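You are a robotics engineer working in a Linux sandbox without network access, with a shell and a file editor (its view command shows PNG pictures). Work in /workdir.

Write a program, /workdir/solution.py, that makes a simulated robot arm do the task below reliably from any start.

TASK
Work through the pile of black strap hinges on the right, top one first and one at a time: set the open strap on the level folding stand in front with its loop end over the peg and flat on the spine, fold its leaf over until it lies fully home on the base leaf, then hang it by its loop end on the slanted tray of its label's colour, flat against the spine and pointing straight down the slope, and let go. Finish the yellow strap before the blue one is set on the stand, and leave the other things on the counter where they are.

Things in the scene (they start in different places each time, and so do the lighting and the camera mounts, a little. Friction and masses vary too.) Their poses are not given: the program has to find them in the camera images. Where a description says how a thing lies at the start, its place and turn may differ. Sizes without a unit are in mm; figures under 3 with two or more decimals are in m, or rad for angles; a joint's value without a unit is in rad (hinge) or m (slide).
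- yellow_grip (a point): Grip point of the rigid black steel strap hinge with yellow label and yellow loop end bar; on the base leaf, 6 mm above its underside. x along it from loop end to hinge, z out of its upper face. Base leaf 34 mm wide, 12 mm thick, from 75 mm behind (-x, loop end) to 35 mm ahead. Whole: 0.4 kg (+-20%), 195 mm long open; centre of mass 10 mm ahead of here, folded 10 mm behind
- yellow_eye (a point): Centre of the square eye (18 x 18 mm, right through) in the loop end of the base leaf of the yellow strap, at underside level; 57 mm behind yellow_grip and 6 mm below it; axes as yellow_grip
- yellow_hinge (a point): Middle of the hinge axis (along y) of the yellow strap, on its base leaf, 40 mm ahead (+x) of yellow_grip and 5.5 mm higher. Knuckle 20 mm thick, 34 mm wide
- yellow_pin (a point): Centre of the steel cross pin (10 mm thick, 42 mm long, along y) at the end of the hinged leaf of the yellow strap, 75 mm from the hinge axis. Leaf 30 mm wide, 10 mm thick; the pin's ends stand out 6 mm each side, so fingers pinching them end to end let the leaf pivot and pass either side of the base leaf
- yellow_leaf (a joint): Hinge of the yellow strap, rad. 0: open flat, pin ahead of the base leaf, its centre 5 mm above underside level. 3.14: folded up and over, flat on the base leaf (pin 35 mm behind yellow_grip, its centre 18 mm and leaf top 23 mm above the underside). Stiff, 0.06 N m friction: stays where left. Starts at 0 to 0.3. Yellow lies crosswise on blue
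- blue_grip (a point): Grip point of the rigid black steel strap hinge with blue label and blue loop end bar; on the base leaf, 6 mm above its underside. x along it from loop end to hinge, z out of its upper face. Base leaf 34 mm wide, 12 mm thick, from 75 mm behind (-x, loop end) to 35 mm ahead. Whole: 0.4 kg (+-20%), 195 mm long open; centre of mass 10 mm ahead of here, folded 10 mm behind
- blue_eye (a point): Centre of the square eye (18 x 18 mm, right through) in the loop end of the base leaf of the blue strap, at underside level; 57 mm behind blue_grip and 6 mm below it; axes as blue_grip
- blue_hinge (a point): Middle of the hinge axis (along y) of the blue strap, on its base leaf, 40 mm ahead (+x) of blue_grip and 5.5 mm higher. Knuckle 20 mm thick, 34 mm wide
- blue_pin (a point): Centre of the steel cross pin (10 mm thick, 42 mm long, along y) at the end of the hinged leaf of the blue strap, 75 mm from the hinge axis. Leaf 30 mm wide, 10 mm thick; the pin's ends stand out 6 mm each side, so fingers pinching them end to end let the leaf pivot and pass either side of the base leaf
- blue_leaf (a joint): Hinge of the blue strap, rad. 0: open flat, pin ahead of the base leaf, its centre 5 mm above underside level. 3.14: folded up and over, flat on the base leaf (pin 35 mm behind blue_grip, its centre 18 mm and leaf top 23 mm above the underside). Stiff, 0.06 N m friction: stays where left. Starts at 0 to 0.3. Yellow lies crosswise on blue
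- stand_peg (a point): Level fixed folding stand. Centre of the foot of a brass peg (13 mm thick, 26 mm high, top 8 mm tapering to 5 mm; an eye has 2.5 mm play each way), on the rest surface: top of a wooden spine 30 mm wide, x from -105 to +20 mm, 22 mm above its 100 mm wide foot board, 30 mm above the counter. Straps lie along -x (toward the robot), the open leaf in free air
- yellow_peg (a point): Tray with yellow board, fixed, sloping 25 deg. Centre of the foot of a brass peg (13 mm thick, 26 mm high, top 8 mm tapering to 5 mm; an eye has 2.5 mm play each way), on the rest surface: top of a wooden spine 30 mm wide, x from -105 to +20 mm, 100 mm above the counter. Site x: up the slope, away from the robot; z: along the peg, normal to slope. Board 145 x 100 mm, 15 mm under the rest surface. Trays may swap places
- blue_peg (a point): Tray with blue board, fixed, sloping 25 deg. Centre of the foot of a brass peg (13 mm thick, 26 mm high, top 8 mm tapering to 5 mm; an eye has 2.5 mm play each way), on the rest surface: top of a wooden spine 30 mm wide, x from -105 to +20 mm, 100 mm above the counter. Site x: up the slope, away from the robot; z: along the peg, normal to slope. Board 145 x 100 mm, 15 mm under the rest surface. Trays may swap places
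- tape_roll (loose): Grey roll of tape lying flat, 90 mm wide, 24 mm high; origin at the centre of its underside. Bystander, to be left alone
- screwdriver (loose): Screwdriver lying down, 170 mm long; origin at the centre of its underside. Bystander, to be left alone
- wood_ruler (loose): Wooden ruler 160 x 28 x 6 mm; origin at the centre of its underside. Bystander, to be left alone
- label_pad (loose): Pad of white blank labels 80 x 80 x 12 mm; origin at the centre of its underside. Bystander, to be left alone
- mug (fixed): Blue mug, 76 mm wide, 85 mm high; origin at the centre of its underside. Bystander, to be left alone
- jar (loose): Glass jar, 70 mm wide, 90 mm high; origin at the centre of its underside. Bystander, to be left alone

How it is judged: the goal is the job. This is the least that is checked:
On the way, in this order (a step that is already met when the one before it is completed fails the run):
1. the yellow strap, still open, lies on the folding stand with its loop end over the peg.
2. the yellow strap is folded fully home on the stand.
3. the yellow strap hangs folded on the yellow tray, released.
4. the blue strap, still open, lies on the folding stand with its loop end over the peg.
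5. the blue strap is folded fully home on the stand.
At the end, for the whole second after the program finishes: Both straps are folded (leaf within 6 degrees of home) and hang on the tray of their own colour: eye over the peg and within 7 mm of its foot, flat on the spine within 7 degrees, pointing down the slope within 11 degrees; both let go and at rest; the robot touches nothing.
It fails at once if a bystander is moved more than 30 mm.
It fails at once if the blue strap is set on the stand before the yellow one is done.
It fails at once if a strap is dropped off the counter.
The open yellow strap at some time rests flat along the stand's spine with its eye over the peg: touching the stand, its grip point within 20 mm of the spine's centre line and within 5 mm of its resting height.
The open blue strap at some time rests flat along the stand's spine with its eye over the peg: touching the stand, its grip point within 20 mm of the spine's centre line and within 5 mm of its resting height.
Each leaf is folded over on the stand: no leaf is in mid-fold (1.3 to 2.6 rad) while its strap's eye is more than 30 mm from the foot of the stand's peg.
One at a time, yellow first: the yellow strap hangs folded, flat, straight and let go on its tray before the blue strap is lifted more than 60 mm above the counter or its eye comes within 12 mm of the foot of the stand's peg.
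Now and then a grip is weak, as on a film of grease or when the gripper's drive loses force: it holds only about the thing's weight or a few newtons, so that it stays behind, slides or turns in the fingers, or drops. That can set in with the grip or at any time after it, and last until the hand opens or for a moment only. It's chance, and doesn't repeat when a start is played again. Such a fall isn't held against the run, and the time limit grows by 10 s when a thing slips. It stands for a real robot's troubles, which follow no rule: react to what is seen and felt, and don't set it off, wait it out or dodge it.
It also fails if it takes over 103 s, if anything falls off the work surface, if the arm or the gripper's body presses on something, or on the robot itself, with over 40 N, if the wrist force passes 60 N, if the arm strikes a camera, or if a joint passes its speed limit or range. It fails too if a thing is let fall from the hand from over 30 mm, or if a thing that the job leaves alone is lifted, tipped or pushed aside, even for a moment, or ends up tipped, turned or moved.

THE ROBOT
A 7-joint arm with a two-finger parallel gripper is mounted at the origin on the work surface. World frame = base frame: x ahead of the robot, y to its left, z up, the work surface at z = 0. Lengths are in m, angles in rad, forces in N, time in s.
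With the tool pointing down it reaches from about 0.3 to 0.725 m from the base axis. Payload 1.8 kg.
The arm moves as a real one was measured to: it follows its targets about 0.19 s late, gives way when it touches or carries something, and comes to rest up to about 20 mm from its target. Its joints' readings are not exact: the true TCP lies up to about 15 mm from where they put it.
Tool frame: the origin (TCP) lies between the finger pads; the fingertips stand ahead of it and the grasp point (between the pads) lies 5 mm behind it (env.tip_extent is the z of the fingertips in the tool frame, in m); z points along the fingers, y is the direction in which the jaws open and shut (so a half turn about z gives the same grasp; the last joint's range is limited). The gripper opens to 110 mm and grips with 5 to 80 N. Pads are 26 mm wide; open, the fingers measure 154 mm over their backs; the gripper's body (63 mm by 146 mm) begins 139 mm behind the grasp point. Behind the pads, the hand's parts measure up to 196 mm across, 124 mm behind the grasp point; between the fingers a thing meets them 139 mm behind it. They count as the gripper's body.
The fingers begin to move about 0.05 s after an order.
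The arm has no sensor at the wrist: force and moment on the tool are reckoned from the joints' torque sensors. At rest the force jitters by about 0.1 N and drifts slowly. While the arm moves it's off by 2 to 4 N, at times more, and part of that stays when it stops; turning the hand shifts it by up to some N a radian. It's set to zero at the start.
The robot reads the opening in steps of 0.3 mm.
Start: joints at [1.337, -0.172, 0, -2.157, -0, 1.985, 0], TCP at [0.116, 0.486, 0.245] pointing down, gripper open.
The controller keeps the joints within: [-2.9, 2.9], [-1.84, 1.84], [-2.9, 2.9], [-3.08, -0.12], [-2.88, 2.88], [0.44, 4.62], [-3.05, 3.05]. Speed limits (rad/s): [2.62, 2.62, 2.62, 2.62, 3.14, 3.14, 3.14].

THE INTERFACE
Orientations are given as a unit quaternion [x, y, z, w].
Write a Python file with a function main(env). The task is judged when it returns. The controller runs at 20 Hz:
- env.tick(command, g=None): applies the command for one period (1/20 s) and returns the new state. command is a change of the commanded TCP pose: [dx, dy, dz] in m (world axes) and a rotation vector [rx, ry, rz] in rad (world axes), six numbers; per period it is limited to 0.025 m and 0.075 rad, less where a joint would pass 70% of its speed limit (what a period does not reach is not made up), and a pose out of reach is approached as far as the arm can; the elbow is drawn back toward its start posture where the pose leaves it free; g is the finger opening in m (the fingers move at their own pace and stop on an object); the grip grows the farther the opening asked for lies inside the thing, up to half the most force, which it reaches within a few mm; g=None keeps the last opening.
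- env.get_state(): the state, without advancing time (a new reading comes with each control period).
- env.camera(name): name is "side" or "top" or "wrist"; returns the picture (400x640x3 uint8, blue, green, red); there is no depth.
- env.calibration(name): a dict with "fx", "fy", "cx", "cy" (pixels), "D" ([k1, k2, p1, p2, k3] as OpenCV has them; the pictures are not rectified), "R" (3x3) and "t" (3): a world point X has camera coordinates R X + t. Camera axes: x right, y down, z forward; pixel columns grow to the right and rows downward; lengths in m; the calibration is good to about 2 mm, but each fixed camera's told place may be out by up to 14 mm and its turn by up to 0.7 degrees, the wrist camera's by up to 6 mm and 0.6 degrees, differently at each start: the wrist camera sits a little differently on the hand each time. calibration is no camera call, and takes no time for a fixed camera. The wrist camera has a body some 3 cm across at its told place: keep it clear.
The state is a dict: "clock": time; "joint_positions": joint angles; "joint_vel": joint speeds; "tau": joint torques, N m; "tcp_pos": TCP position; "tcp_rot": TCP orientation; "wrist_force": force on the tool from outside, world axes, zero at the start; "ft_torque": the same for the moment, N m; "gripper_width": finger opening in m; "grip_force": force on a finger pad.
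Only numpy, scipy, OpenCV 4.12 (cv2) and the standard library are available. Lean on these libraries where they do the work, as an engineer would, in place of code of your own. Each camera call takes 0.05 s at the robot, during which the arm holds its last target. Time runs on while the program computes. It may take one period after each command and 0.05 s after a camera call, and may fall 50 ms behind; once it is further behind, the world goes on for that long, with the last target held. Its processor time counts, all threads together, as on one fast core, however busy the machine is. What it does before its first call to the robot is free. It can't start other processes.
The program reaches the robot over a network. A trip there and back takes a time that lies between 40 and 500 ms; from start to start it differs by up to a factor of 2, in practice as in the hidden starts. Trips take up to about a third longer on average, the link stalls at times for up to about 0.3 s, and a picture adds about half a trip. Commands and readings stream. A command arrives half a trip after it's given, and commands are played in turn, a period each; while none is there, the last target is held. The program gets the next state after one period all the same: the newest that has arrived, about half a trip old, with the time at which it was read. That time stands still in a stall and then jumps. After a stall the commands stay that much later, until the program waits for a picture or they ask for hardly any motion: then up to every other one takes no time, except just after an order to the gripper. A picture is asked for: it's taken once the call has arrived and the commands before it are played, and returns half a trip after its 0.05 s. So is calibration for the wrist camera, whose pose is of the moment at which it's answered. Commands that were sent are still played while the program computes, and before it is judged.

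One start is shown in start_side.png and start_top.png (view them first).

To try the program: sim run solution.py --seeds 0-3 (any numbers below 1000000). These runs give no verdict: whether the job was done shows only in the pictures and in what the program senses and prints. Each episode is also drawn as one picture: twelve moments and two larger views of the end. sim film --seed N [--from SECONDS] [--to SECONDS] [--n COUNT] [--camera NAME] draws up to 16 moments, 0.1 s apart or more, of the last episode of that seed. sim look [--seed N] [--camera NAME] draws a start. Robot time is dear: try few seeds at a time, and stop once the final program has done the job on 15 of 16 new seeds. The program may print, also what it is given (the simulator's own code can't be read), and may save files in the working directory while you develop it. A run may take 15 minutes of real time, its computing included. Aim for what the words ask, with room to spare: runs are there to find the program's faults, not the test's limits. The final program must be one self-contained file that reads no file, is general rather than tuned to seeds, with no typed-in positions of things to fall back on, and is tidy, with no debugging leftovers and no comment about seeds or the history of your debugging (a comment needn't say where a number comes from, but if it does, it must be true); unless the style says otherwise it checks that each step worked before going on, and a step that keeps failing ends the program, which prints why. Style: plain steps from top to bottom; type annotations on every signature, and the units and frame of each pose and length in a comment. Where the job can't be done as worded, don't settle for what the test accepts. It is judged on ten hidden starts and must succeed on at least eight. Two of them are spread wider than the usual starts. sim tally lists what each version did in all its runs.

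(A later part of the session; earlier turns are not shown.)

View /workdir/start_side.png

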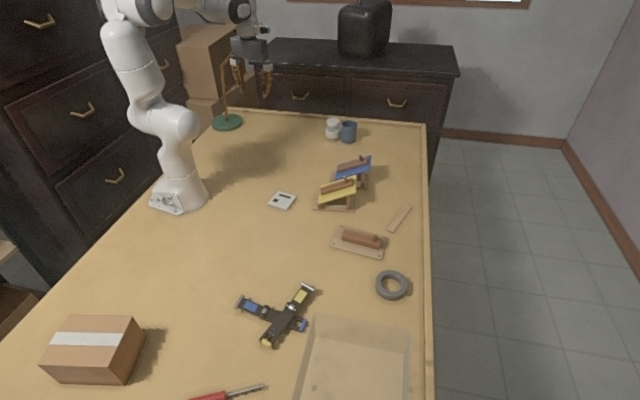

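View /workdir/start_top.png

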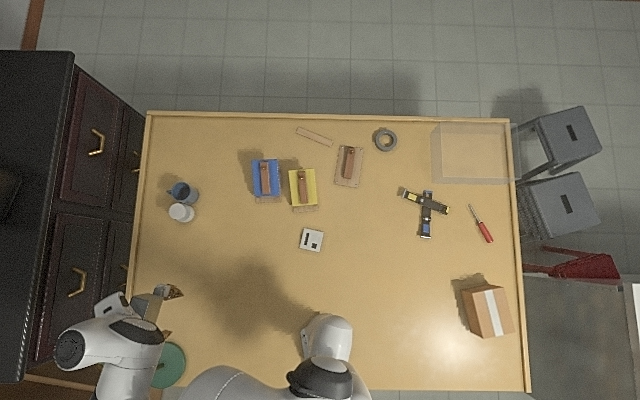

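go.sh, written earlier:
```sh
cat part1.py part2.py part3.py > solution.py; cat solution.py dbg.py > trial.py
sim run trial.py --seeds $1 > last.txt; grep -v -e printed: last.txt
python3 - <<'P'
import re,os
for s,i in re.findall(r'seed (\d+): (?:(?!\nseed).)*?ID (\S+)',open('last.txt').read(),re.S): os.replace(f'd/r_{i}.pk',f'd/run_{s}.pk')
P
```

```bash
cd /workdir; cat part1.py
```

```bash
cd /workdir; cat part2.py
```

```bash
cd /workdir; cat part3.py
```

```bash
cd /workdir; cat go.sh dbg.py inj.py show.py dev6.py lg.py; ls d; sim tally | tail -30
```

```text
"""Fold two strap hinges on the stand and hang each on the tray of its colour.

Units are m, rad, N and s; model sizes written as arguments of box() and prism() are in mm.
A pose is a 4x4 matrix that takes points from a body's frame to the world frame (the robot's base
frame, as its joint readings give it) unless a comment names another frame.
  tool frame:    origin at the TCP, z along the fingers, y along the jaws, x toward the wrist camera
  strap frame:   origin at the grip point, x from loop end to hinge, z out of the upper face
  fixture frame: origin at the foot of the peg, x away from the robot along the spine, z along the peg
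"""
from collections import Counter, deque
from copy import copy
from dataclasses import dataclass, replace
from typing import Any, Callable, Sequence

import cv2
import numpy as np
from scipy.spatial.transform import Rotation

cv2.setNumThreads(1)

Array = np.ndarray
MM = 1e-3
inv = np.linalg.inv
norm = np.linalg.norm


class Mishap(Exception):
    """A step went wrong, and the strap has to be found again."""


class GiveUp(Exception):
    """The job cannot go on."""


# ---------------------------------------------------------------- poses

def pose(position: Sequence[float] = (0, 0, 0), yaw: float = 0, pitch: float = 0, roll: float = 0) -> Array:
    """Pose at a position (m), turned about z, then the new y, then the new x (rad)."""
    result = np.eye(4)
    result[:3, :3] = Rotation.from_euler("ZYX", [yaw, pitch, roll]).as_matrix()
    result[:3, 3] = position
    return result


def difference(a: Array, b: Array) -> Array:
    """Shift (m) and rotation vector (rad), in the axes both poses are given in, that take b to a."""
    return np.r_[a[:3, 3] - b[:3, 3], Rotation.from_matrix(a[:3, :3] @ b[:3, :3].T).as_rotvec()]


def displaced(a: Array, change: Array) -> Array:
    """Pose a after a change as difference() gives it."""
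    result = np.eye(4)
    result[:3, :3] = (Rotation.from_rotvec(change[3:6]) * Rotation.from_matrix(a[:3, :3])).as_matrix()
    result[:3, 3] = a[:3, 3] + change[:3]
    return result


def transform(frame: Array, points: Array) -> Array:
    """Points (m) of a body's frame in the frame its pose is given in."""
    return points @ frame[:3, :3].T + frame[:3, 3]


def heading(frame: Array) -> float:
    """Direction of a frame's x axis seen from above (rad)."""
    return float(np.arctan2(frame[1, 0], frame[0, 0]))


def azimuth(tool: Array) -> float:
    """Direction of a pose's origin from the robot's base (rad)."""
    return float(np.arctan2(tool[1, 3], tool[0, 3]))


def wrist_turn(tool: Array) -> float:
    """How far a tool pose is turned from facing away from the base (rad, -pi to pi)."""
    return (heading(tool) - azimuth(tool) + np.pi) % (2 * np.pi) - np.pi


# ---------------------------------------------------------------- shapes

TIP = 0.014                               # m, z of the fingertips in the tool frame
EYE = np.array([-57, 0, -6]) * MM         # m, strap frame
HINGE = np.array([40, 0, 5.5]) * MM       # m, strap frame
OPEN_PIN = np.array([115, 0, -1]) * MM    # m, strap frame, with the leaf open flat
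PEG_HEIGHT = 0.026                        # m
STAND_HEIGHT = 0.030                      # m, foot of the peg above the counter
TRAY_HEIGHT = 0.100                       # m, foot of the peg above the counter
TRAY_SLOPE = np.radians(25)


@dataclass
class Part:
    """A convex piece of a thing."""
    corners: Array          # m, in the thing's frame
    look: str               # key of LOOKS that is higher on the piece than around it
    layer: int = 0          # a piece hides the outlines of those in the same or a lower layer
    on_leaf: bool = False   # turns with the hinged leaf
    label: bool = False     # flat, and brighter than what it is stuck on


def box(x: Sequence[float], y: Sequence[float], z: Sequence[float]) -> Array:
    """Corners (m) of a box between the given bounds (mm)."""
    return np.array([(a, b, c) for a in x for b in y for c in z]) * MM


def prism(centre: Sequence[float], radius: float, axis: int, ends: Sequence[float]) -> Array:
    """Corners (m) of a cylinder along one of the axes, with its ends measured from the centre (mm)."""
    ring = [(radius * np.cos(a), radius * np.sin(a)) for a in np.arange(12) * np.pi / 6]
    return (np.array([np.insert(point, axis, end) for point in ring for end in ends]) + centre) * MM


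def leaf_pose(angle: float) -> Array:
    """Takes points of the open leaf to their place at a hinge angle (rad), in the strap frame."""
    return pose(HINGE, pitch=-angle) @ pose(-HINGE)


def strap_parts(colour: str) -> list[Part]:
    """An open strap, in the strap frame."""
    return [Part(box((-75, 35), (9, 16.8), (-6, 6)), "black"),
            Part(box((-75, 35), (-16.8, -9), (-6, 6)), "black"),
            Part(box((-48, 35), (-12, 12), (-6, 6)), "black"),
            Part(box((-75, -66), (-16.8, 16.8), (-6, 6)), colour),
            Part(prism((40, 0, 5.5), 9.6, 1, (-16.8, 16.8)), "black"),
            Part(box((48, 112), (-14.8, 14.8), (-6, 4)), "black", on_leaf=True),
            Part(prism((115, 0, -1), 5, 1, (-21, 21)), "steel", on_leaf=True),
            Part(box((63.3, 98), (-11.1, 11.1), (4.3,)), colour, 1, on_leaf=True, label=True),
            Part(box((62.8, 97.3), (-11.1, 11.1), (-6.3,)), colour, 1, on_leaf=True, label=True)]


def fixture_parts(colour: str | None) -> list[Part]:
    """The tray of a colour, or the stand for None, in the fixture frame."""
    peg = Part(np.vstack([prism((0, 0, 0), 6.5, 2, (0, 18)), prism((0, 0, 0), 2.5, 2, (26,))]), "brass", 2)
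    if colour:
        return [peg, Part(box((-105, 20), (-15, 15), (-15, 0)), "wood", 1),
                Part(box((-117, 28), (-50, 50), (-21, -15)), colour)]
    screws = [Part(prism((x, y, -22), 4, 2, (0, 1)), "steel") for x in (-125, 25) for y in (-40, 40)]
    return [peg, Part(box((-105, 20), (-15, 15), (-22, 0)), "wood", 1), *screws]


def finger_parts(opening: float) -> list[Part]:
    """Both fingers and their mounts at an opening (m), in the tool frame."""
    profile = [(0, 14), (0.6, 14), (9.4, -4), (15, -18), (23.6, -39), (32, -64), (36, -83), (38, -106), (0, -106)]
    finger = np.array([(x, y, z) for x in (-12.2, 12.2) for y, z in profile]) * MM
    mount = box((-13, 13), (12.5, 41.5), (-131, -106.5))
    return [Part((corners + (0, opening / 2, 0)) * (1, side, 1), look, layer)
            for side in (-1, 1) for corners, look, layer in ((finger, "brass", 0), (mount, "steel", 1))]


def with_leaf_at(parts: list[Part], angle: float) -> list[Part]:
    """The parts with the leaf, if there is one, at a hinge angle (rad)."""
    turn = leaf_pose(angle)
    return [replace(part, corners=transform(turn, part.corners)) if part.on_leaf else part for part in parts]


@dataclass
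class Thing:
    """A shape and where it is thought to be."""
    parts: list[Part]
    pose: Array
    leaf: float = 0.0       # rad, hinge angle of a strap
    support: float = 0.0    # share of the visible outline that the last picture confirmed


# ---------------------------------------------------------------- vision

FIXED = 1e-6    # spread of a quantity that a fit is not to change

# Measures of the logarithms of blue, green and red; shadows change their differences little.
LOOKS: dict[str, Callable[[Array, Array, Array], Array]] = {
    "black": lambda b, g, r: -abs(r - b) - 0.5 * np.maximum(r, b),
    "bright": lambda b, g, r: np.maximum(r, b),
    "steel": lambda b, g, r: -abs(r - b),
    "wood": lambda b, g, r: 2 * (r - g),
    "brass": lambda b, g, r: r - b,
    "yellow": lambda b, g, r: 2 * g - b - r,
    "blue": lambda b, g, r: b - r,
}


def measure(look: str, colours: Array) -> Array:
    """One of LOOKS for an array of BGR colours."""
    return LOOKS[look](*np.moveaxis(np.log(colours + 12), -1, 0))


class View:
    """A picture with the pose of the camera that took it."""

    def __init__(self, picture: Array, calibration: dict, camera: Array) -> None:
        self.picture = picture.astype(np.float32)
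        self.matrix = np.array([[calibration["fx"], 0, calibration["cx"]],
                                [0, calibration["fy"], calibration["cy"]], [0, 0, 1]])
        self.distortion = np.asarray(calibration["D"], float)
        self.camera = camera
        self.hidden: list[Array] = []   # outlines (pixels) of what stands in front of the scene

    def project(self, frame: Array, points: Array) -> tuple[Array, Array]:
        """Pixels of points (m) of a frame, and their 2x3 derivatives by a shift in that frame."""
        relative = inv(self.camera) @ frame
        pixels, slopes = cv2.projectPoints(transform(relative, points), np.zeros(3), np.zeros(3),
                                           self.matrix, self.distortion)
        return pixels[:, 0], slopes[:, 3:6].reshape(-1, 2, 3) @ relative[:3, :3]

    def outline(self, frame: Array, part: Part) -> tuple[Array, Array]:
        """The corners that make a part's silhouette, in order: as pixels and in its own frame (m)."""
        pixels = self.project(frame, part.corners)[0]
        order = cv2.convexHull(pixels.astype(np.float32), returnPoints=False)[:, 0]
        return pixels[order], part.corners[order]

    def behind(self, thing: Thing) -> "View":
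        """The same view for what lies behind a thing."""
        view = copy(self)
        view.hidden = self.hidden + [self.outline(thing.pose, p)[0] for p in with_leaf_at(thing.parts, thing.leaf)]
        return view

    def without(self, thing: Thing) -> "View":
        """The same view with a thing and its rim painted over in the colour around it."""
        view = copy(self)
        corners = np.vstack([part.corners for part in with_leaf_at(thing.parts, thing.leaf)])
        outline = self.outline(thing.pose, Part(corners, ""))[0].round().astype(np.int32)
        x, y, width, height = cv2.boundingRect(outline)
        around = self.picture[max(y - 30, 0):y + height + 30, max(x - 30, 0):x + width + 30]
        colour = np.median(around.reshape(-1, 3), axis=0).tolist()
        view.picture = cv2.fillConvexPoly(self.picture.copy(), outline, colour)
        cv2.polylines(view.picture, [outline], True, colour, 5)
        return view

    def sample(self, pixels: Array) -> Array:
        """BGR colours at a two-dimensional array of pixel positions."""
        return cv2.remap(self.picture, pixels.astype(np.float32), None, cv2.INTER_LINEAR,
                         borderMode=cv2.BORDER_REPLICATE)


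def outward(polygon: Array) -> Array:
    """Unit normals of the sides of a convex hull."""
    sides = np.roll(polygon, -1, axis=0) - polygon
    return sides[:, ::-1] * (1, -1) / (norm(sides, axis=1, keepdims=True) + 1e-9)


def inside(polygon: Array, pixels: Array, margin: float) -> Array:
    """Which pixels lie in a convex hull grown by a margin (pixels)."""
    normals = outward(polygon)
    return (pixels @ normals.T - (normals * polygon).sum(axis=1) < margin).all(axis=1)


def visible_edges(view: View, thing: Thing) -> tuple[Array, Array, Array, Array]:
    """Points (m, thing's frame) along the visible outlines, with their image normals, looks and on_leaf flags."""
    parts = with_leaf_at(thing.parts, thing.leaf)
    eye = (inv(thing.pose) @ view.camera)[:3, 3]
    labels = [part for part in parts if part.label]
    if labels:
        far_label = max(labels, key=lambda part: norm(part.corners.mean(axis=0) - eye))
        parts = [part for part in parts if part is not far_label]
    outlines = [view.outline(thing.pose, part) for part in parts]
    points, normals, owners = [], [], []
    for index, (polygon, corners) in enumerate(outlines):
        lengths = np.r_[0, np.cumsum(norm(np.roll(polygon, -1, axis=0) - polygon, axis=1))]
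        along = np.arange(1.5, lengths[-1], max(3.0, lengths[-1] / 90))
        side = np.searchsorted(lengths, along) - 1
        share = (along - lengths[side]) / np.diff(lengths)[side]
        points.append(corners[side] + share[:, None] * (np.roll(corners, -1, axis=0) - corners)[side])
        normals.append(outward(polygon)[side])
        owners.append(np.full(len(side), index))
    points, normals, owners = np.vstack(points), np.vstack(normals), np.concatenate(owners)
    pixels = view.project(thing.pose, points)[0]
    layers = np.array([part.layer for part in parts])[owners]
    seen = ((pixels > 4) & (pixels < np.array(view.picture.shape[1::-1]) - 5)).all(axis=1)
    for index, (polygon, _) in enumerate(outlines):
        seen &= ~(inside(polygon, pixels, 1.0) & (owners != index) & (layers <= parts[index].layer))
    for polygon in view.hidden:
        seen &= ~inside(polygon, pixels, 4.0)
    owners = owners[seen]
    return (points[seen], normals[seen], np.array(["bright" if part.label else part.look for part in parts])[owners],
            np.array([part.on_leaf for part in parts])[owners])


def edge_offsets(view: View, pixels: Array, normals: Array, looks: Array, reach: float) -> tuple[Array, Array]:
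    """How far out (pixels) along each normal the edge lies, and how clear it is (0 to 1).

    Colour is blurred in the pictures, so it picks the edge and brightness places it.
    """
    steps = np.arange(-reach - 1.5, reach + 1.6, 0.5)
    colours = view.sample(pixels[:, None] + steps[:, None] * normals[:, None])
    values = np.zeros(colours.shape[:2])
    for look in set(looks):
        values[looks == look] = measure(look, colours[looks == look])
    contrast = np.maximum(values[:, :-6] - values[:, 6:], 0)
    brightness = colours @ (0.114, 0.587, 0.299)
    score = np.sqrt(contrast) * (abs(brightness[:, 2:-4] - brightness[:, 4:-2]) + 5) * np.minimum(contrast, 0.15)
    best = score.argmax(axis=1)
    peak = score ** 2 * (abs(np.arange(score.shape[1]) - best[:, None]) <= 2) + 1e-12
    clearness = np.clip(contrast[np.arange(len(best)), best] / 0.1 - 0.4, 0, 1)
    return peak @ steps[3:-3] / peak.sum(axis=1), clearness


def fit(view: View, guess: Thing, spread: Sequence[float], reaches: Sequence[float] = (9, 6, 4, 2.5, 2.5)) -> Thing:
    """Move a thing until its outlines lie on the picture's edges.

    spread: how far the guess may be out in its own frame: x, y, z (m), turns about them and leaf angle (rad).
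    reaches: how far (pixels) each round looks for edges.
    """
    thing, total = guess, np.zeros(7)
    for reach in reaches:
        points, normals, looks, on_leaf = visible_edges(view, thing)
        if len(points) < 20:
            return replace(guess, support=0.0)
        pixels, slopes = view.project(thing.pose, points)
        offsets, clearness = edge_offsets(view, pixels, normals, looks, reach)
        by_shift = np.einsum("ni,nij->nj", normals, slopes)
        by_turn = np.cross(points, by_shift)
        by_leaf = -np.cross(points - HINGE, by_shift)[:, 1] * on_leaf
        design = np.c_[by_shift, by_turn, by_leaf]
        prior = np.diag((2.0 / np.asarray(spread)) ** 2)   # 2 pixels: neighbouring points err alike
        step = np.zeros(7)
        for scale in np.array([1, 0.5, 0.3, 0.25]) * reach:
            weights = clearness / (1 + ((offsets - design @ step) / scale) ** 2)
            step = np.linalg.solve(design.T * weights @ design + prior, design.T @ (weights * offsets) - prior @ total)
        total += step
        support = float(np.mean(clearness * (abs(offsets - design @ step) < 1.3)))
        thing = Thing(guess.parts, thing.pose @ displaced(np.eye(4), step), thing.leaf + step[6], support)
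    return thing


def best_fit(view: View, guesses: Sequence[Thing], spread: Sequence[float]) -> Thing:
    """Fit from several guesses and keep the result that the picture supports best."""
    rough = sorted((fit(view, guess, spread, (10, 5)) for guess in guesses), key=lambda thing: -thing.support)
    return max((fit(view, thing, spread) for thing in rough[:3]), key=lambda thing: thing.support)


# How far above the counter's own value each look starts to count, and where it counts in full.
LOOK_RANGES = {"black": (0.3, 0.7), "wood": (0.05, 0.3), "yellow": (0.1, 0.35), "blue": (0.65, 0.95)}


def search(view: View, guess: Thing, half_size: Sequence[float], turns: Array, cell: float) -> Thing:
    """Slide and turn a thing over a level area around the guess to where its colours match best.

    half_size: of the area in world x and y (m); turns: about the vertical (rad); cell: grid step (m).
    The support of the result is the match, from 0 to 1.
    """
    parts = sorted((p for p in with_leaf_at(guess.parts, guess.leaf) if p.look in LOOK_RANGES), key=lambda p: p.layer)
    corners = transform(guess.pose, np.vstack([part.corners for part in parts]))
    centre = (corners.min(axis=0) + corners.max(axis=0)) / 2
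    radius = int((norm(corners - centre, axis=1).max() + 0.02) / cell)
    rows, columns = (np.arange(-n, n + 1) * cell for n in (np.array(half_size) / cell).astype(int) + radius)
    level = inv(view.camera) @ pose(centre + (rows[0], columns[0], 0))
    to_camera = np.c_[level[:3, 1] * cell, level[:3, 0] * cell, level[:3, 3]]
    pixels = cv2.initUndistortRectifyMap(view.matrix, view.distortion, inv(to_camera), np.eye(3),
                                         (len(columns), len(rows)), cv2.CV_32FC2)[0]
    colours = view.sample(pixels)
    clear = np.ones(view.picture.shape[:2], np.float32)
    for polygon in view.hidden:
        cv2.fillConvexPoly(clear, polygon.round().astype(np.int32), 0)
    clear = cv2.remap(clear, pixels, None, cv2.INTER_NEAREST)
    maps = {}
    for look in {part.look for part in parts}:
        value = measure(look, colours)
        low, high = np.median(value[clear > 0] if clear.any() else value) + np.array(LOOK_RANGES[look])
        maps[look] = ((np.clip((value - low) / (high - low), 0, 1) - 0.5) * clear).astype(np.float32)

    best, lens = replace(guess, support=-1.0), view.camera[:3, 3]
    rim = np.ones((2 * round(0.012 / cell) + 1,) * 2, np.uint8)
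    for turn in turns:
        turned = pose(centre, yaw=turn) @ pose(-centre) @ guess.pose
        drawing = np.zeros((2 * radius + 1,) * 2, np.uint8)
        for part in parts:
            rays = transform(turned, part.corners) - lens
            flat = (lens + rays * (centre[2] - lens[2]) / rays[:, 2:] - centre)[:, 1::-1] / cell + radius
            hull = cv2.convexHull((flat * 16).round().astype(np.int32))
            cv2.fillConvexPoly(drawing, hull, 1 + list(maps).index(part.look), shift=4)
        match = 1.0
        for index, image in enumerate(maps.values()):
            on = (drawing == index + 1).astype(np.uint8)
            around = cv2.dilate(on, rim) - on
            kernel = (on / max(on.sum(), 1) - around / max(around.sum(), 1)).astype(np.float32)
            match = match * np.maximum(cv2.matchTemplate(image, kernel, cv2.TM_CCORR), 0.01)
        _, top, _, (column, row) = cv2.minMaxLoc(match ** (1 / len(maps)))
        if top > best.support:
            best = replace(guess, pose=pose((rows[row + radius], columns[column + radius], 0)) @ turned, support=top)
    return best
```

```text


# ---------------------------------------------------------------- robot

PERIOD = 0.05       # s
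LAG = 8             # periods from a command to the reading that shows it carried out
# Modified Denavit-Hartenberg parameters: a (m), d (m), alpha (rad).
LINKS = [(0, 0.333, 0), (0, 0, -np.pi / 2), (0, 0.316, np.pi / 2), (0.0825, 0, np.pi / 2),
         (-0.0825, 0.384, -np.pi / 2), (0, 0, np.pi / 2), (0.088, 0.107, np.pi / 2)]
LINK_POSES = [pose(roll=alpha) @ pose((a, 0, d)) for a, d, alpha in LINKS]
TOOL_LENGTH = 0.2273    # m, flange to TCP
# The arm as springs with dry friction, fitted to its measured motion.
JOINT_STIFFNESS = np.diag([40, 32, 42, 24, 33, 18, 11])                  # N m/rad
FLANGE_STIFFNESS = np.diag([290, 290, 290, 13, 13, 13])                  # N/m and N m/rad
JOINT_FRICTION = np.array([0.85, 1.06, 0.61, 0.81, 0.64, 0.47, 0.45])    # N m
JOINT_SAG = np.array([0.2, 0.58, 0, -0.48, 0.15, 0.22, 0.06])            # N m
INERTIA = 0.009         # m of stretch per m/s^2 of the tool
ELBOW_RETURN = 0.04     # share of joint 3's angle that the controller draws back each period
TRIM_LIMIT = np.array([0.012] * 3 + [0.06] * 3)   # m and rad
EMPTY_WIDTH = 0.026     # m, fingers this close hold no strap
BLOCKED_FORCE = 30.0    # N, rise of the wrist force within a second that means an obstacle


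def kinematics(joints: Array) -> tuple[Array, Array, Array]:
    """Tool pose, and the Jacobians of the TCP and of the flange in world axes."""
    frame, frames = np.eye(4), []
    for link, c, s in zip(LINK_POSES, np.cos(joints), np.sin(joints)):
        frame = frame @ link @ np.array([[c, -s, 0, 0], [s, c, 0, 0], [0, 0, 1, 0], [0, 0, 0, 1]])
        frames.append(frame)
    axes, origins = np.array(frames)[:, :3, 2], np.array(frames)[:, :3, 3]
    tool = frame @ pose((0, 0, TOOL_LENGTH))
    at_tcp, at_flange = (np.c_[np.cross(axes, f[:3, 3] - origins), axes].T for f in (tool, frame))
    return tool, at_tcp, at_flange


def camera_pose(calibration: dict) -> Array:
    """Pose of a camera from its calibration."""
    return inv(np.vstack([np.c_[calibration["R"], calibration["t"]], (0, 0, 0, 1)]))


def ease(share: float) -> float:
    """Smooth progress from 0 to 1 that ends gently."""
    share = min(max(share, 0.0), 1.0)
    return 1 - (1 - share) ** 3 * (1 + 3 * share)


class Robot:
    """Moves the tool accurately in spite of the arm's friction and sag, and takes pictures."""

    def __init__(self, env: Any) -> None:
        self.env = env
        self.wrist_calibration = env.calibration("wrist")
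        self.state = env.get_state()
        self.mount = inv(self.tool) @ camera_pose(self.wrist_calibration)   # wrist camera in the tool frame
        self.start = self.tool                  # out of the top camera's way
        self.target = self.tool                 # where the tool should be
        self.commanded = self.tool              # what the controller has been told
        self.history = deque([self.target] * LAG, LAG)
        self.joints = np.array(self.state["joint_positions"])   # rad, the joints that go with the target
        self.sliding = np.zeros(7)              # -1 to 1, the way each joint last moved
        self.trim = np.zeros(6)                 # m and rad, integral of the pose error
        self.opening = self.width               # m, as ordered
        self.load = 0.0                         # N, weight in the hand
        self.forces = deque(maxlen=20)          # N, world axes, the last second's wrist forces
        self.touching = False                   # in contact a pose error is not to be made up

    @property
    def tool(self) -> Array:
        """The measured tool pose."""
        result = pose(self.state["tcp_pos"])
        result[:3, :3] = Rotation.from_quat(self.state["tcp_rot"]).as_matrix()
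        return result

    @property
    def speed(self) -> float:
        """The measured speed of the TCP (m/s), a turn counting as the motion 0.1 m from it."""
        twist = kinematics(self.state["joint_positions"])[1] @ self.state["joint_vel"]
        return float(norm(twist * (1, 1, 1, 0.1, 0.1, 0.1)))

    @property
    def width(self) -> float:
        """The measured finger opening (m)."""
        return self.state["gripper_width"]

    def step(self, target: Array) -> None:
        """Follow a tool pose for one period, and watch for a lost strap or an obstacle."""
        if not self.touching:
            pace = norm(difference(target, self.history[0])[:3]) / (LAG * PERIOD)
            error = np.clip(difference(self.history[0], self.tool), -TRIM_LIMIT / 2, TRIM_LIMIT / 2)
            self.trim += 0.055 * error / (1 + (max(pace, self.speed) / 0.03) ** 2)
            self.trim = np.clip(self.trim, -TRIM_LIMIT, TRIM_LIMIT)
        self.target = target
        self.history.append(target)
        aim = displaced(target, self.trim)

        # Ask for the aim plus the stretch of the arm's springs that friction, sag, load and inertia take up.
        reached, at_tcp, at_flange = kinematics(self.joints)
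        inverse = np.linalg.pinv(at_tcp)
        elbow = (np.eye(7) - inverse @ at_tcp)[:, 2] * ELBOW_RETURN * self.joints[2]
        motion = inverse @ difference(aim, reached) - elbow
        self.joints += motion
        self.sliding = np.clip(self.sliding + motion / 0.0005, -1, 1)
        torque = JOINT_FRICTION * self.sliding - JOINT_SAG + at_tcp[2] * self.load
        stretch = at_tcp @ np.linalg.solve(JOINT_STIFFNESS + at_flange.T @ FLANGE_STIFFNESS @ at_flange, torque)
        acceleration = (target - 2 * self.history[-2] + self.history[-3])[:3, 3] / PERIOD ** 2
        stretch[:3] += INERTIA * np.clip(acceleration, -2, 2)

        # Stay within what the controller carries out in one period.
        change = difference(displaced(aim, stretch), self.commanded)
        change /= max(1, norm(change[:3]) / 0.024, norm(change[3:]) / 0.072, abs(inverse @ change).max() / 0.085)
        self.commanded = displaced(self.commanded, change)
        self.state = self.env.tick(change, self.opening)

        self.forces.append(self.state["wrist_force"])
        if self.load and self.width < EMPTY_WIDTH:
            self.load = 0.0
            raise Mishap("it slipped out of the fingers")
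        if norm(self.forces[-1] - self.forces[0]) > BLOCKED_FORCE and self.forces[-1][2] > self.forces[0][2]:
            self.forces.clear()
            self.target = self.tool
            self.history.extend([self.target] * LAG)
            raise Mishap("the hand met an obstacle")

    def move(self, *waypoints: Array, speed: float = 0.27) -> None:
        """Move through tool poses at a mean speed (m/s); each leg starts while the one before slows down."""
        start, legs, begin = self.target, [], 0.0
        for before, after in zip((start, *waypoints), waypoints):
            change = difference(after, before)
            turn = wrist_turn(after) - wrist_turn(before) + azimuth(after) - azimuth(before)
            if abs(turn - change[5]) > np.pi:   # the short way round leads past the last joint's limit
                change[3:] *= 1 - 2 * np.pi / norm(change[3:])
            length = norm(change[:3])
            duration = max(length / speed, np.sqrt(6 * length), norm(change[3:]) / 0.8, 0.2)
            if legs:
                begin += legs[-1][2] - 0.5 * min(duration, legs[-1][2])
            legs.append((change, begin, duration))
        for now in np.arange(PERIOD, begin + legs[-1][2] + PERIOD, PERIOD):
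            target = start
            for change, begin, duration in legs:
                target = displaced(target, change * ease((now - begin) / duration))
            self.step(target)

    def hold_until(self, condition: Callable[[], bool], timeout: float) -> bool:
        """Hold the target until a condition is met or a time (s) has passed; tell whether it was met."""
        for _ in range(round(timeout / PERIOD)):
            if condition():
                return True
            self.step(self.target)
        return condition()

    def settle(self, tolerance: float = 0.012) -> None:
        """Give the tool time to come to rest within a tolerance (m) of its target."""
        for _ in range(LAG - 2):
            self.step(self.target)
        self.hold_until(lambda: self.speed < 0.012 and norm((self.target - self.tool)[:3, 3]) < tolerance, 1.5)

    def grip(self, size: float, squeeze: float) -> bool:
        """Close on a thing of a size (m), asking for a squeeze (m) less; tell whether it is there."""
        self.opening = size - squeeze
        self.hold_until(lambda: self.width < size - 0.001, 1.5)
        self.step(self.target)
        self.step(self.target)
        return abs(self.width - size) < 0.006 and self.state["grip_force"] > 1

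    def release(self, opening: float) -> None:
        """Open the fingers to at least nearly an opening (m)."""
        self.opening, self.load = opening, 0.0
        if not self.hold_until(lambda: self.width > opening - 0.003, 2.0):
            raise Mishap("the fingers did not open")
        self.touching = False

    def wrist_view(self) -> View:
        """A wrist picture of the scene behind the fingers."""
        picture = self.env.camera("wrist")
        self.state = self.env.get_state()
        view = View(picture, self.wrist_calibration, self.tool @ self.mount)
        return view.behind(Thing(finger_parts(self.width), self.tool))

    def calibrate_mount(self) -> None:
        """Correct the wrist camera's place on the hand by where it sees the fingers."""
        view = View(self.env.camera("wrist"), self.wrist_calibration, self.mount)
        fingers = Thing(finger_parts(self.width), np.eye(4))
        fingers = fit(view, fingers, [0.004] * 3 + [0.006] * 3 + [FIXED], (14, 10, 6, 4, 2.5, 2.5))
        if fingers.support < 0.3:
            raise GiveUp("the wrist camera does not show the fingers")
        self.mount = inv(fingers.pose) @ self.mount

    def top_view(self) -> View:
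        """A picture from the fixed camera above the counter."""
        calibration = self.env.calibration("top")
        return View(self.env.camera("top"), calibration, camera_pose(calibration))
```

```text


# ---------------------------------------------------------------- finding things

CLEAR_HEIGHT = 0.18     # m, TCP height at which a held strap passes over the trays
LOW_HEIGHT = 0.09       # m, TCP height at which it passes over the stand
FACING_DOWN = pose(yaw=np.pi, roll=np.pi)   # tool in the strap frame, camera over the loop end
SEATED = pose(yaw=np.pi) @ pose(-EYE)       # strap in the fixture frame, eye at the foot of the peg
ALL_ROUND = np.radians(np.arange(0, 360, 7.5))
SMALL_TURNS = np.radians([-10, -5, 0, 5, 10])
SURE, LIKELY = 0.7, 0.5                     # support of a strap's fit that needs no second try, and the least


def backed_off(tool: Array, distance: float) -> Array:
    """A tool pose drawn back along the fingers (m)."""
    return tool @ pose((0, 0, -distance))


def lifted(tool: Array, height: float) -> Array:
    """A tool pose drawn back along the fingers to at least a height (m)."""
    return backed_off(tool, max(height - tool[2, 3], 0) / -tool[2, 2])


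def grasp_pose(strap: Thing, tips: float = -0.004) -> Array:
    """Tool pose that holds the base leaf at the centre of mass, the fingertips at a z (m) of the strap frame."""
    along = -0.008 if strap.leaf > 2 else 0.010   # m, strap frame
    tool = strap.pose @ pose((along, 0, tips + TIP)) @ FACING_DOWN
    yaw = azimuth(tool) + np.clip(wrist_turn(tool), -2.85, 2.85)
    pitch = np.clip(-np.arcsin(tool[2, 0]), -0.55, 0.55)
    return pose(tool[:3, 3], yaw, pitch, np.pi)


def seat_error(strap: Array, fixture: Thing) -> Array:
    """A strap pose's eye relative to the foot of the peg (m) and its turn from straight (rad), fixture frame."""
    return difference(inv(fixture.pose) @ strap @ inv(SEATED), np.eye(4))


def is_seated(strap: Array, fixture: Thing) -> bool:
    """Whether a strap at this pose lies flat along the spine with its eye over the peg."""
    return bool((abs(seat_error(strap, fixture)) < (0.010, 0.010, 0.010, 0.1, 0.1, 0.14)).all())


def find_things(view: View) -> tuple[Thing, dict[str, Thing], dict[str, Thing]]:
    """Rough poses of the stand, the trays and the straps, each searched for in its part of the counter."""
    ahead = np.radians(np.arange(-45, 46, 7.5))
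    trays, straps = {}, {}
    for colour in ("yellow", "blue"):
        tray = Thing(fixture_parts(colour), pose((0.6, 0.25, TRAY_HEIGHT), pitch=-TRAY_SLOPE))
        trays[colour] = search(view, tray, (0.25, 0.4), ahead, 0.004)
    view = view.without(trays["yellow"]).without(trays["blue"])
    stand = search(view, Thing(fixture_parts(None), pose((0.6, 0, STAND_HEIGHT))), (0.22, 0.3), ahead, 0.004)
    for colour, height in (("yellow", 0.018), ("blue", 0.006)):
        strap = Thing(strap_parts(colour), pose((0.5, -0.3, height)), 0.15)
        straps[colour] = search(view, strap, (0.25, 0.32), ALL_ROUND, 0.004)
    return stand, trays, straps


def go_above(robot: Robot, fixture: Thing) -> None:
    """Bring the hand to where the wrist camera sees the whole stand or tray."""
    robot.move(fixture.pose @ pose((-0.07, 0, 0.14), roll=np.pi))
    robot.settle()


def survey(robot: Robot, fixture: Thing, name: str) -> None:
    """Measure the stand or a tray with the wrist camera."""
    for _ in range(3):
        go_above(robot, fixture)
        view = robot.wrist_view()
        found = search(view, fixture, (0.06, 0.06), SMALL_TURNS, 0.002)
        found = fit(view, found, (0.01, 0.01, 0.008, 0.012, 0.012, 0.1, FIXED))
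        if found.support > 0.5:
            fixture.pose = found.pose
            return
        fixture.pose[:2, 3] = found.pose[:2, 3]
    raise GiveUp(f"the {name} was not found")


def hover_over(robot: Robot, strap: Thing, distance: float) -> None:
    """Bring the open hand to a distance (m) above where it would grip the strap."""
    robot.opening = 0.09
    hover = backed_off(grasp_pose(strap), distance)
    robot.move(lifted(robot.target, min(CLEAR_HEIGHT, robot.target[2, 3] + 0.15)), lifted(hover, CLEAR_HEIGHT), hover)
    robot.settle()


def lying_poses(view: View, strap: Thing) -> list[Thing]:
    """The strap at the same place in the picture, but higher or lower and tilted in various ways."""
    ray = (view.camera - strap.pose)[:3, 3]
    return [replace(strap, pose=pose(ray / ray[2] * rise) @ strap.pose @ pose(pitch=pitch, roll=roll))
            for rise in (0, 0.02, 0.045) for pitch in (-0.4, -0.2, 0, 0.2, 0.4) for roll in (-0.4, 0, 0.4)]


def look_at(robot: Robot, strap: Thing, roughly_known: bool = False) -> Thing:
    """Measure a strap from where the hand is."""
    view = robot.wrist_view()
    rough = search(view, strap, (0.06, 0.06), ALL_ROUND, 0.003) if roughly_known else strap
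    rough = search(view, rough, (0.01, 0.01), SMALL_TURNS, 0.002)
    found = fit(view, rough, (0.01, 0.01, 0.006, 0.015, 0.02, 0.1, 0.15))
    if found.support < SURE:
        guesses = lying_poses(view, rough) + [replace(strap, leaf=angle) for angle in np.linspace(0, np.pi, 22)]
        other = best_fit(view, guesses, (0.01, 0.01, 0.015, 0.1, 0.1, 0.1, 0.15))
        if other.support > found.support + 0.08:
            found = other
    if found.support < LIKELY:
        raise Mishap("it is not where it should be")
    return found


def locate(robot: Robot, strap: Thing, distance: float) -> Thing:
    """Measure a roughly known strap from a distance (m) above it; once more if it was far off."""
    for _ in range(2):
        hover_over(robot, strap, distance)
        guess, strap = strap, look_at(robot, strap, roughly_known=True)
        change = difference(strap.pose, guess.pose)
        if norm(change[:2]) < 0.045 and abs(change[5]) < 0.35:
            break
    return strap


def find_fallen(robot: Robot, strap: Thing, from_top: bool) -> Thing:
    """Search around the hand for a lost strap, or over the whole counter with the top camera."""
    robot.opening = 0.11
    if from_top:
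        robot.move(lifted(robot.target, 0.25), robot.start)
        centre, half_size = (0.5, 0.0), (0.3, 0.6)   # m, world x and y
    else:
        centre, half_size = robot.tool[:2, 3], (0.2, 0.25)
        robot.move(lifted(robot.target, CLEAR_HEIGHT), pose((*(centre * 0.92), 0.25), azimuth(robot.tool), roll=np.pi))
    robot.settle()
    view = robot.top_view() if from_top else robot.wrist_view()
    strap = search(view, replace(strap, pose=pose((*centre, 0.012))), half_size, ALL_ROUND, 0.004)
    return locate(robot, strap, 0.13)


# ---------------------------------------------------------------- handling a strap

STRAP_WEIGHT = 4.0      # N
STRAP_WIDTH = 0.034     # m
PIN_LENGTH = 0.042      # m
HOME = np.pi            # rad, hinge angle of a folded leaf


def approach(robot: Robot, grasp: Array, opening: float) -> None:
    """Bring the fingers, at an opening (m), to a grasp pose: from above unless they are at its level."""
    robot.opening = opening
    if (inv(grasp) @ robot.target)[2, 3] < -0.03:
        robot.move(backed_off(grasp, 0.025), speed=0.1)
        robot.settle(0.004)
        robot.touching = True
        robot.move(grasp, speed=0.04)
        robot.settle()
    else:
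        robot.move(grasp)
        robot.settle(0.0035)
        robot.touching = True


def pick_up(robot: Robot, strap: Thing, on_spine: bool) -> Thing:
    """Grip the base leaf, deeper if a spine leaves room; return the strap with its pose in the tool frame."""
    approach(robot, grasp_pose(strap, -0.009 if on_spine else -0.004), 0.054)
    if not robot.grip(STRAP_WIDTH, 0.014):
        raise Mishap("the fingers did not close on the base leaf")
    robot.load, robot.touching = STRAP_WEIGHT, False
    x, _, z = (inv(robot.tool) @ strap.pose)[:3, 3]
    return replace(strap, pose=pose((x, 0, z)) @ inv(FACING_DOWN))


def look_at_held(robot: Robot, held: Thing, fixture: Thing, first: bool = False) -> Array:
    """Measure the held strap (tool frame) and the fixture under it in one picture; return the strap's world pose."""
    view = robot.wrist_view()
    strap = fit(view, replace(held, pose=robot.tool @ held.pose), (0.006, 0.001, 0.004, 0.015, 0.08, 0.015, 0.03))
    if strap.support < SURE:
        slips = [pose((0, 0, z), pitch=turn) for z in (0, 0.008) for turn in np.radians(np.arange(-28, 29, 7))]
        guesses = [strap] + [replace(held, pose=robot.tool @ slip @ held.pose) for slip in slips]
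        strap = best_fit(view, guesses, (0.01, 0.001, 0.006, 0.015, 0.1, 0.015, 0.1))
    held.pose, held.leaf = inv(robot.tool) @ strap.pose, strap.leaf
    if strap.support < LIKELY or abs(held.pose[2, 0]) > np.sin(np.radians(20)):
        raise Mishap("it has turned in the fingers")

    view = view.behind(strap)
    spread = (0.005, 0.005, 0.002, 0.006, 0.006, 0.01, FIXED)
    if first:
        found = fit(view, search(view, fixture, (0.02, 0.02), np.zeros(1), 0.0015), spread)
    else:
        found = fit(view, fixture, spread, (5, 4, 2.5, 2.5))
    if found.support > 0.3:
        fixture.pose = found.pose
    return strap.pose


def put_on_peg(robot: Robot, held: Thing, fixture: Thing, height: float) -> Thing:
    """Carry the held strap at a TCP height (m), lower its eye over the fixture's peg and let go."""
    def tool_at(back: float, up: float) -> Array:
        """Tool pose that puts the eye this far (m) short of and above the foot of the peg."""
        return fixture.pose @ pose((-back, 0, up)) @ SEATED @ inv(held.pose)

    hover = tool_at(0.03, 0.042)   # the peg shows beyond the loop end
    robot.move(lifted(robot.target, max(height, robot.target[2, 3] + 0.04)), lifted(hover, height), hover)
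    robot.settle()
    look_at_held(robot, held, fixture, first=True)
    for _ in range(3):
        for _ in range(3):
            robot.move(tool_at(0, PEG_HEIGHT + 0.008))
            robot.settle(0.002)
            if norm(seat_error(look_at_held(robot, held, fixture), fixture)[:2]) < 0.003:
                break
        robot.touching = True
        robot.move(tool_at(0, 0), speed=0.035)
        robot.settle()
        if is_seated(look_at_held(robot, held, fixture), fixture):
            robot.release(0.062)
            return replace(held, pose=fixture.pose @ SEATED)
        robot.touching = False
        robot.move(backed_off(robot.target, PEG_HEIGHT + 0.011))
        look_at_held(robot, held, fixture, first=True)
    raise Mishap("its eye does not go over the peg")


def fold(robot: Robot, strap: Thing) -> Thing:
    """Pinch the pin lightly, lead it around the hinge and press the leaf home."""
    def tool_at(angle: float) -> Array:
        """Tool pose with the pin 10 mm up the pads at a hinge angle (rad)."""
        pin = transform(leaf_pose(angle), OPEN_PIN)
        return strap.pose @ pose(pin + (0, 0, TIP - 0.010)) @ FACING_DOWN

    approach(robot, tool_at(strap.leaf), 0.062)
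    if robot.grip(PIN_LENGTH, 0.0028):
        sweep = HOME + 0.08 - strap.leaf
        for share in np.linspace(0, 1, int(10 + 16 * sweep)):
            robot.step(tool_at(strap.leaf + sweep * (1 - np.cos(np.pi * share)) / 2))
        robot.settle()
    kept_pin = robot.state["grip_force"] > 1
    robot.release(0.056)
    if not kept_pin:
        hover_over(robot, strap, 0.11)
    return replace(strap, leaf=HOME)


def empty_hand(robot: Robot, spot: Array) -> None:
    """Open the hand; a strap that is still in it is first laid down at a tool pose."""
    robot.touching = False
    if robot.load:
        robot.move(lifted(robot.target, CLEAR_HEIGHT), lifted(spot, CLEAR_HEIGHT), backed_off(spot, 0.07))
        robot.touching = True
        robot.move(spot, speed=0.05)
        robot.settle()
    robot.release(0.054)


# ---------------------------------------------------------------- the job

def next_step(strap: Thing, stand: Thing, tray: Thing) -> str:
    """What a strap that lies as measured needs next."""
    if is_seated(strap.pose, stand):
        return "hang" if strap.leaf > HOME - 0.06 else "fold"
    if strap.leaf < HOME - 0.09:
        return "set on the stand"
    return "done" if is_seated(strap.pose, tray) else "hang"


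def finish_strap(robot: Robot, colour: str, strap: Thing, stand: Thing, tray: Thing) -> None:
    """Set a strap on the stand, fold it and hang it, looking after each step at how it lies."""
    pile = grasp_pose(strap, 0.0)
    tries: Counter[str] = Counter()
    step, searches = "look", 0
    while step != "done":
        tries[step] += 1
        if tries[step] > (6 if step == "find" else 4):
            raise GiveUp(f"the step '{step}' keeps failing for the {colour} strap")
        try:
            if step == "look":
                strap = locate(robot, strap, 0.075)
                pile = grasp_pose(strap, 0.0)
            elif step == "set on the stand":
                height = LOW_HEIGHT if strap.pose[1, 3] < stand.pose[1, 3] + 0.02 else CLEAR_HEIGHT
                strap = put_on_peg(robot, pick_up(robot, strap, False), stand, height)
                strap = look_at(robot, strap)
            elif step == "fold":
                strap = fold(robot, strap)
                strap = look_at(robot, strap)
            elif step == "hang":
                strap = put_on_peg(robot, pick_up(robot, strap, is_seated(strap.pose, stand)), tray, CLEAR_HEIGHT)
                robot.move(backed_off(robot.target, 0.06))
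                robot.settle()
                strap = look_at(robot, strap)
            elif step == "find":
                empty_hand(robot, pile)
                searches += 1
                strap = find_fallen(robot, strap, from_top=searches % 2 == 0)
            step, searches = next_step(strap, stand, tray), 0
        except Mishap as mishap:
            print(f"{colour} strap, step '{step}': {mishap}")
            step = "find"


def main(env: Any) -> None:
    """Find everything, then finish the yellow strap and the blue one."""
    robot = Robot(env)
    try:
        stand, trays, straps = find_things(robot.top_view())
        left, right = sorted(trays, key=lambda colour: -trays[colour].pose[1, 3])
        go_above(robot, trays[left])
        robot.calibrate_mount()
        survey(robot, trays[left], f"{left} tray")
        survey(robot, trays[right], f"{right} tray")
        survey(robot, stand, "stand")
        for colour in ("yellow", "blue"):
            finish_strap(robot, colour, straps[colour], stand, trays[colour])
            print(f"The {colour} strap hangs folded on its tray.")
    except (GiveUp, Mishap) as reason:
        print(f"Stopped: {reason}.")
```

```text
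cat part1.py part2.py part3.py > solution.py; cat solution.py dbg.py > trial.py; [ -n "$2" ] && (echo "$2"; cat inj.py) >> trial.py
sim run trial.py --seeds $1 > last.txt; grep -v -e printed: last.txt
python3 - <<'P'
import re,os
for s,i in re.findall(r'seed (\d+): (?:(?!\nseed).)*?ID (\S+)',open('last.txt').read(),re.S): os.replace(f'd/r_{i}.pk',f'd/run_{s}.pk')
P

import pickle as _pk, traceback as _tb
np.set_printoptions(precision=1,suppress=True,linewidth=200)
_fits=[];_log=[];_R=[];_fit=fit;_search=search;_main=main;_step=Robot.step;_init=Robot.__init__;_pics={};_id=[]
def _desc(t): return f'{t.pose[:3,3]*1e3} {np.degrees(Rotation.from_matrix(t.pose[:3,:3]).as_euler("ZYX"))} leaf {t.leaf:.2f} sup {t.support:.2f}'
def _name(t): return {9:'strap',3:'tray',6:'stand',4:'fing'}.get(len(t.parts),'?')
def _rec(kind,view,g,r,a):
    _pics.setdefault(id(view.picture),(len(_pics),view.picture))
    _fits.append(dict(kind=kind,t=_R[0].state['clock'],pic=_pics[id(view.picture)][0],cam=view.camera,K=view.matrix,D=view.distortion,hidden=view.hidden,name=_name(g),colour=g.parts[3].look if len(g.parts)==9 else g.parts[-1].look,guess=(g.pose,g.leaf),res=(r.pose,r.leaf,r.support),args=a,tool=_R[0].tool,desc=_desc(r)))
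def fit(view,g,*a):
    r=_fit(view,g,*a);_rec('fit',view,g,r,a);return r
def search(view,g,*a):
    r=_search(view,g,*a);_rec('search',view,g,r,a)
    if not _id: _id.append('%.4f'%view.camera[2,3])
    return r
def _s(self,T):
    try: _step(self,T)
    finally: _log.append(dict(self.state,target=T,cmd=self.commanded,opening=self.opening,load=self.load,trim=self.trim.copy(),touch=self.touching))
def _i(self,env): _init(self,env);_R.append(self)
Robot.step=_s;Robot.__init__=_i
_p=print
def print(*a): _p("%.1f"%_R[0].state["clock"],*a)
def main(env):
    try: _main(env)
    finally:
        _p('ID',_id[0])
        _pk.dump((_fits,[p.astype('u1') for i,p in _pics.values()],_log),open(f'd/r_{_id[0]}.pk','wb'))
_ns=next_step;_bf=best_fit;_lah=look_at_held
def next_step(strap,stand,tray):
    r=_ns(strap,stand,tray);print('  ->',r,'sup %.2f leaf %.2f'%(strap.support,strap.leaf),min(seat_error(strap.pose,stand),seat_error(strap.pose,tray),key=norm)*1e3);return r
def best_fit(view,gs,sp):
    global fit
    f=fit;fit=_fit
    try: r=_bf(view,gs,sp)
    finally: fit=f
    _rec('fit',view,gs[0],r,(sp,));print('  best_fit',_desc(r));return r

# test harness only: open the fingers for a moment some time after the n-th grip
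_g=Robot.grip;_st=Robot.step;_I=dict(n=0,k=None)
def _grip(self,size,sq):
    r=_g(self,size,sq);_I['n']+=1
    if 'plan' not in _I:
        rng=np.random.default_rng(int(float(_id[0])*1e4)+SALT);w=rng.choice(WHICH);_I['plan']=(w,int(rng.uniform(*{1:(.5,5),2:(.5,2.5),3:(.5,5.5)}[(w-1)%3+1])*20));_p('plan',_I['plan'])
    if _I['n']==_I['plan'][0]: _I['k']=_I['plan'][1];_I['size']=size
    return r
def _step2(self,T):
    o=self.opening
    if _I['k'] is not None:
        _I['k']-=1
        if _I['k']==0: print('DROP',self.tool[:3,3]*1e3)
        if -7<_I['k']<=0 : self.opening=max(o,_I['size']+.003)
    try: _st(self,T)
    finally: self.opening=o
Robot.grip=_grip;Robot.step=_step2
_fs=finish_strap
def finish_strap(robot,colour,*a):
    _fs(robot,colour,*a)
    if _I['k'] is not None: raise GiveUp('test over')
from dev import *
def load(seed):
    fits,pics,log=pickle.load(open(f'd/run_{seed}.pk','rb'))
    for f in fits:
        K=f['K'];v=View(pics[f['pic']],dict(fx=K[0,0],fy=K[1,1],cx=K[0,2],cy=K[1,2],D=f['D']),f['cam']);v.hidden=f['hidden'];f['view']=v
        f['parts']={'strap':lambda:strap_parts(f['colour']),'tray':lambda:fixture_parts(f['colour']),'stand':lambda:fixture_parts(None),'fing':lambda:finger_parts(.1105)}[f['name']]()
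    return fits,pics,log
if __name__=='__main__':
    fits,pics,log=load(sys.argv[1]);ims={};t0,t1=(map(float,sys.argv[2:4]) if len(sys.argv)>2 else (0,999))
    for f in fits:
        if not t0<=f['t']<=t1: continue
        print('%.1f'%f['t'],f['pic'],f['kind'],f['name'],f['desc'],'moved',(inv(f['guess'][0])@f['res'][0])[:3,3]*1e3)
        if f['kind']=='fit' or f['K'][0,0]<330 or (f['kind']=='search' and f['args'][2]>.0035):
            im=draw(f['view'],[Thing(f['parts'],*f['res'])]);g=(im==(0,255,0)).all(2)
            ims.setdefault(f['pic'],im)[g]=(0,255,0)
    L=[]
    for k,im in ims.items():
        im=cv2.resize(im[:,300:1060],None,fx=.62,fy=.62,interpolation=cv2.INTER_AREA);cv2.putText(im,str(k),(5,25),0,.8,(255,255,255),2);L.append(im)
    L+=[0*L[0]]*(-len(L)%4);cv2.imwrite('m.png',np.vstack([np.hstack(L[i:i+4]) for i in range(0,len(L),4)]))
from show import *
V=[]
for f in sorted(glob.glob('d/s_*')):
    top,c,k,shots,log=pickle.load(open(f,'rb'));V.append((f,View(top,c,campose(c))))
for f in glob.glob('d/run_*'):
    s=int(f[6:-3])
    if s==0 or s>10: v=load(s)[0][0]['view'];v.hidden=[];V.append((s,v))
ahead = np.radians(np.arange(-45, 46, 7.5));A=np.radians(np.arange(0,360,7.5))
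for n,v in V:
    o=[];T=[]
    for c in('yellow','blue'):
        g=Thing(fixture_parts(c), pose((0.6, 0.25, TRAY_HEIGHT), pitch=-TRAY_SLOPE));t=search(v,g,(.25,.4),ahead,.004);T.append(t);o+=[t.support,search(v.without(t),g,(.25,.4),ahead,.004).support]
    v=v.without(T[0]).without(T[1]);g=Thing(fixture_parts(None), pose((0.6, 0, STAND_HEIGHT)));t=search(v,g,(.22,.3),ahead,.004);t2=search(v.without(t),g,(.22,.3),ahead,.004);o+=[t.support,t2.support]
    for c in('yellow','blue'):
        g=Thing(strap_parts(c), pose((0.5, -0.3, .012)), 0.15);u=search(v,g,(.25,.32),A,.004);far=A[np.cos(A-heading(u.pose))<.8];o+=[u.support,search(v,g,(.25,.32),far,.004).support]
    print(n,' '.join('%.2f/%.2f '%(o[i],o[i+1]) for i in range(0,10,2)),t.pose[:2,3]*1e3,t2.pose[:2,3]*1e3)
from show import *
f,p,log=load(sys.argv[1])
for l in log[::int(sys.argv[4]) if len(sys.argv)>4 else 2]:
    if float(sys.argv[2])<l['clock']<float(sys.argv[3]): print('%.2f'%l['clock'],l['target'][:3,3]*1e3,(l['tcp_pos']-l['target'][:3,3])*1e3,'w %.1f %.1f F %.1f'%(l['opening']*1e3,l['gripper_width']*1e3,l['grip_force']),l['wrist_force'],l['trim'][:3]*1e3,'T'*l['touch'])
bl_0.536.pk
bl_0.689.pk
fits.pk
p_side.png
p_top.png
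p_wrist.png
probe.pk
probe2.pk
q_0.png
q_1.png
q_2.png
q_3.png
q_4.png
q_5.png
q_6.png
q_7.png
run_0.pk
run_1.pk
run_10.pk
run_11.pk
run_12.pk
run_13.pk
run_14.pk
run_15.pk
run_16.pk
run_17.pk
run_18.pk
run_19.pk
run_2.pk
run_20.pk
run_21.pk
run_22.pk
run_23.pk
run_24.pk
run_3.pk
run_4.pk
run_5.pk
run_6.pk
run_7.pk
run_8.pk
run_9.pk
s_1.19364.pk
s_1.20602.pk
s_1.21003.pk
s_1.21421.pk
s_1.21476.pk
s_1.21643.pk
s_1.22191.pk
s_1.22729.pk
s_1.23810.pk
s_1.23976.pk
version 1, probe.py: 1 runs, on seeds 0; peak wrist force 0 N, highest fall 0 mm, largest shift of a thing to be left alone 0 mm
version 2, probe.py: 1 runs, on seeds 0; peak wrist force 2 N, highest fall 0 mm, largest shift of a thing to be left alone 0 mm
version 3, probe.py: 1 runs, on seeds 0; peak wrist force 3 N, highest fall 0 mm, largest shift of a thing to be left alone 0 mm
version 4, probe2.py: 1 runs, on seeds 1; peak wrist force 2 N, highest fall 0 mm, largest shift of a thing to be left alone 0 mm
version 5, probe3.py: 16 runs, on seeds 0-15; peak wrist force 0 N, highest fall 0 mm, largest shift of a thing to be left alone 0 mm
version 6, probe4.py: 10 runs, on seeds 1-10; peak wrist force 4 N, highest fall 0 mm, largest shift of a thing to be left alone 0 mm
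version 7, trial.py: 1 runs, on seeds 0; peak wrist force 13 N, highest fall 8 mm, largest shift of a thing to be left alone 0 mm
version 8, trial2.py: 2 runs, on seeds 0-1; peak wrist force 4 N, highest fall 0 mm, largest shift of a thing to be left alone 0 mm
version 9, trial.py: 4 runs, on seeds 0-3; peak wrist force 12 N, highest fall 9 mm, largest shift of a thing to be left alone 0 mm
version 10, trial.py: 8 runs, on seeds 4-11; peak wrist force 16 N, highest fall 0 mm, largest shift of a thing to be left alone 0 mm
version 11, trial.py: 8 runs, on seeds 12-19; peak wrist force 23 N, highest fall 49 mm, largest shift of a thing to be left alone 0 mm
version 12, trial.py: 8 runs, on seeds 17-24; peak wrist force 44 N, highest fall 115 mm, largest shift of a thing to be left alone 74 mm
The program as it stands hasn't run.
```

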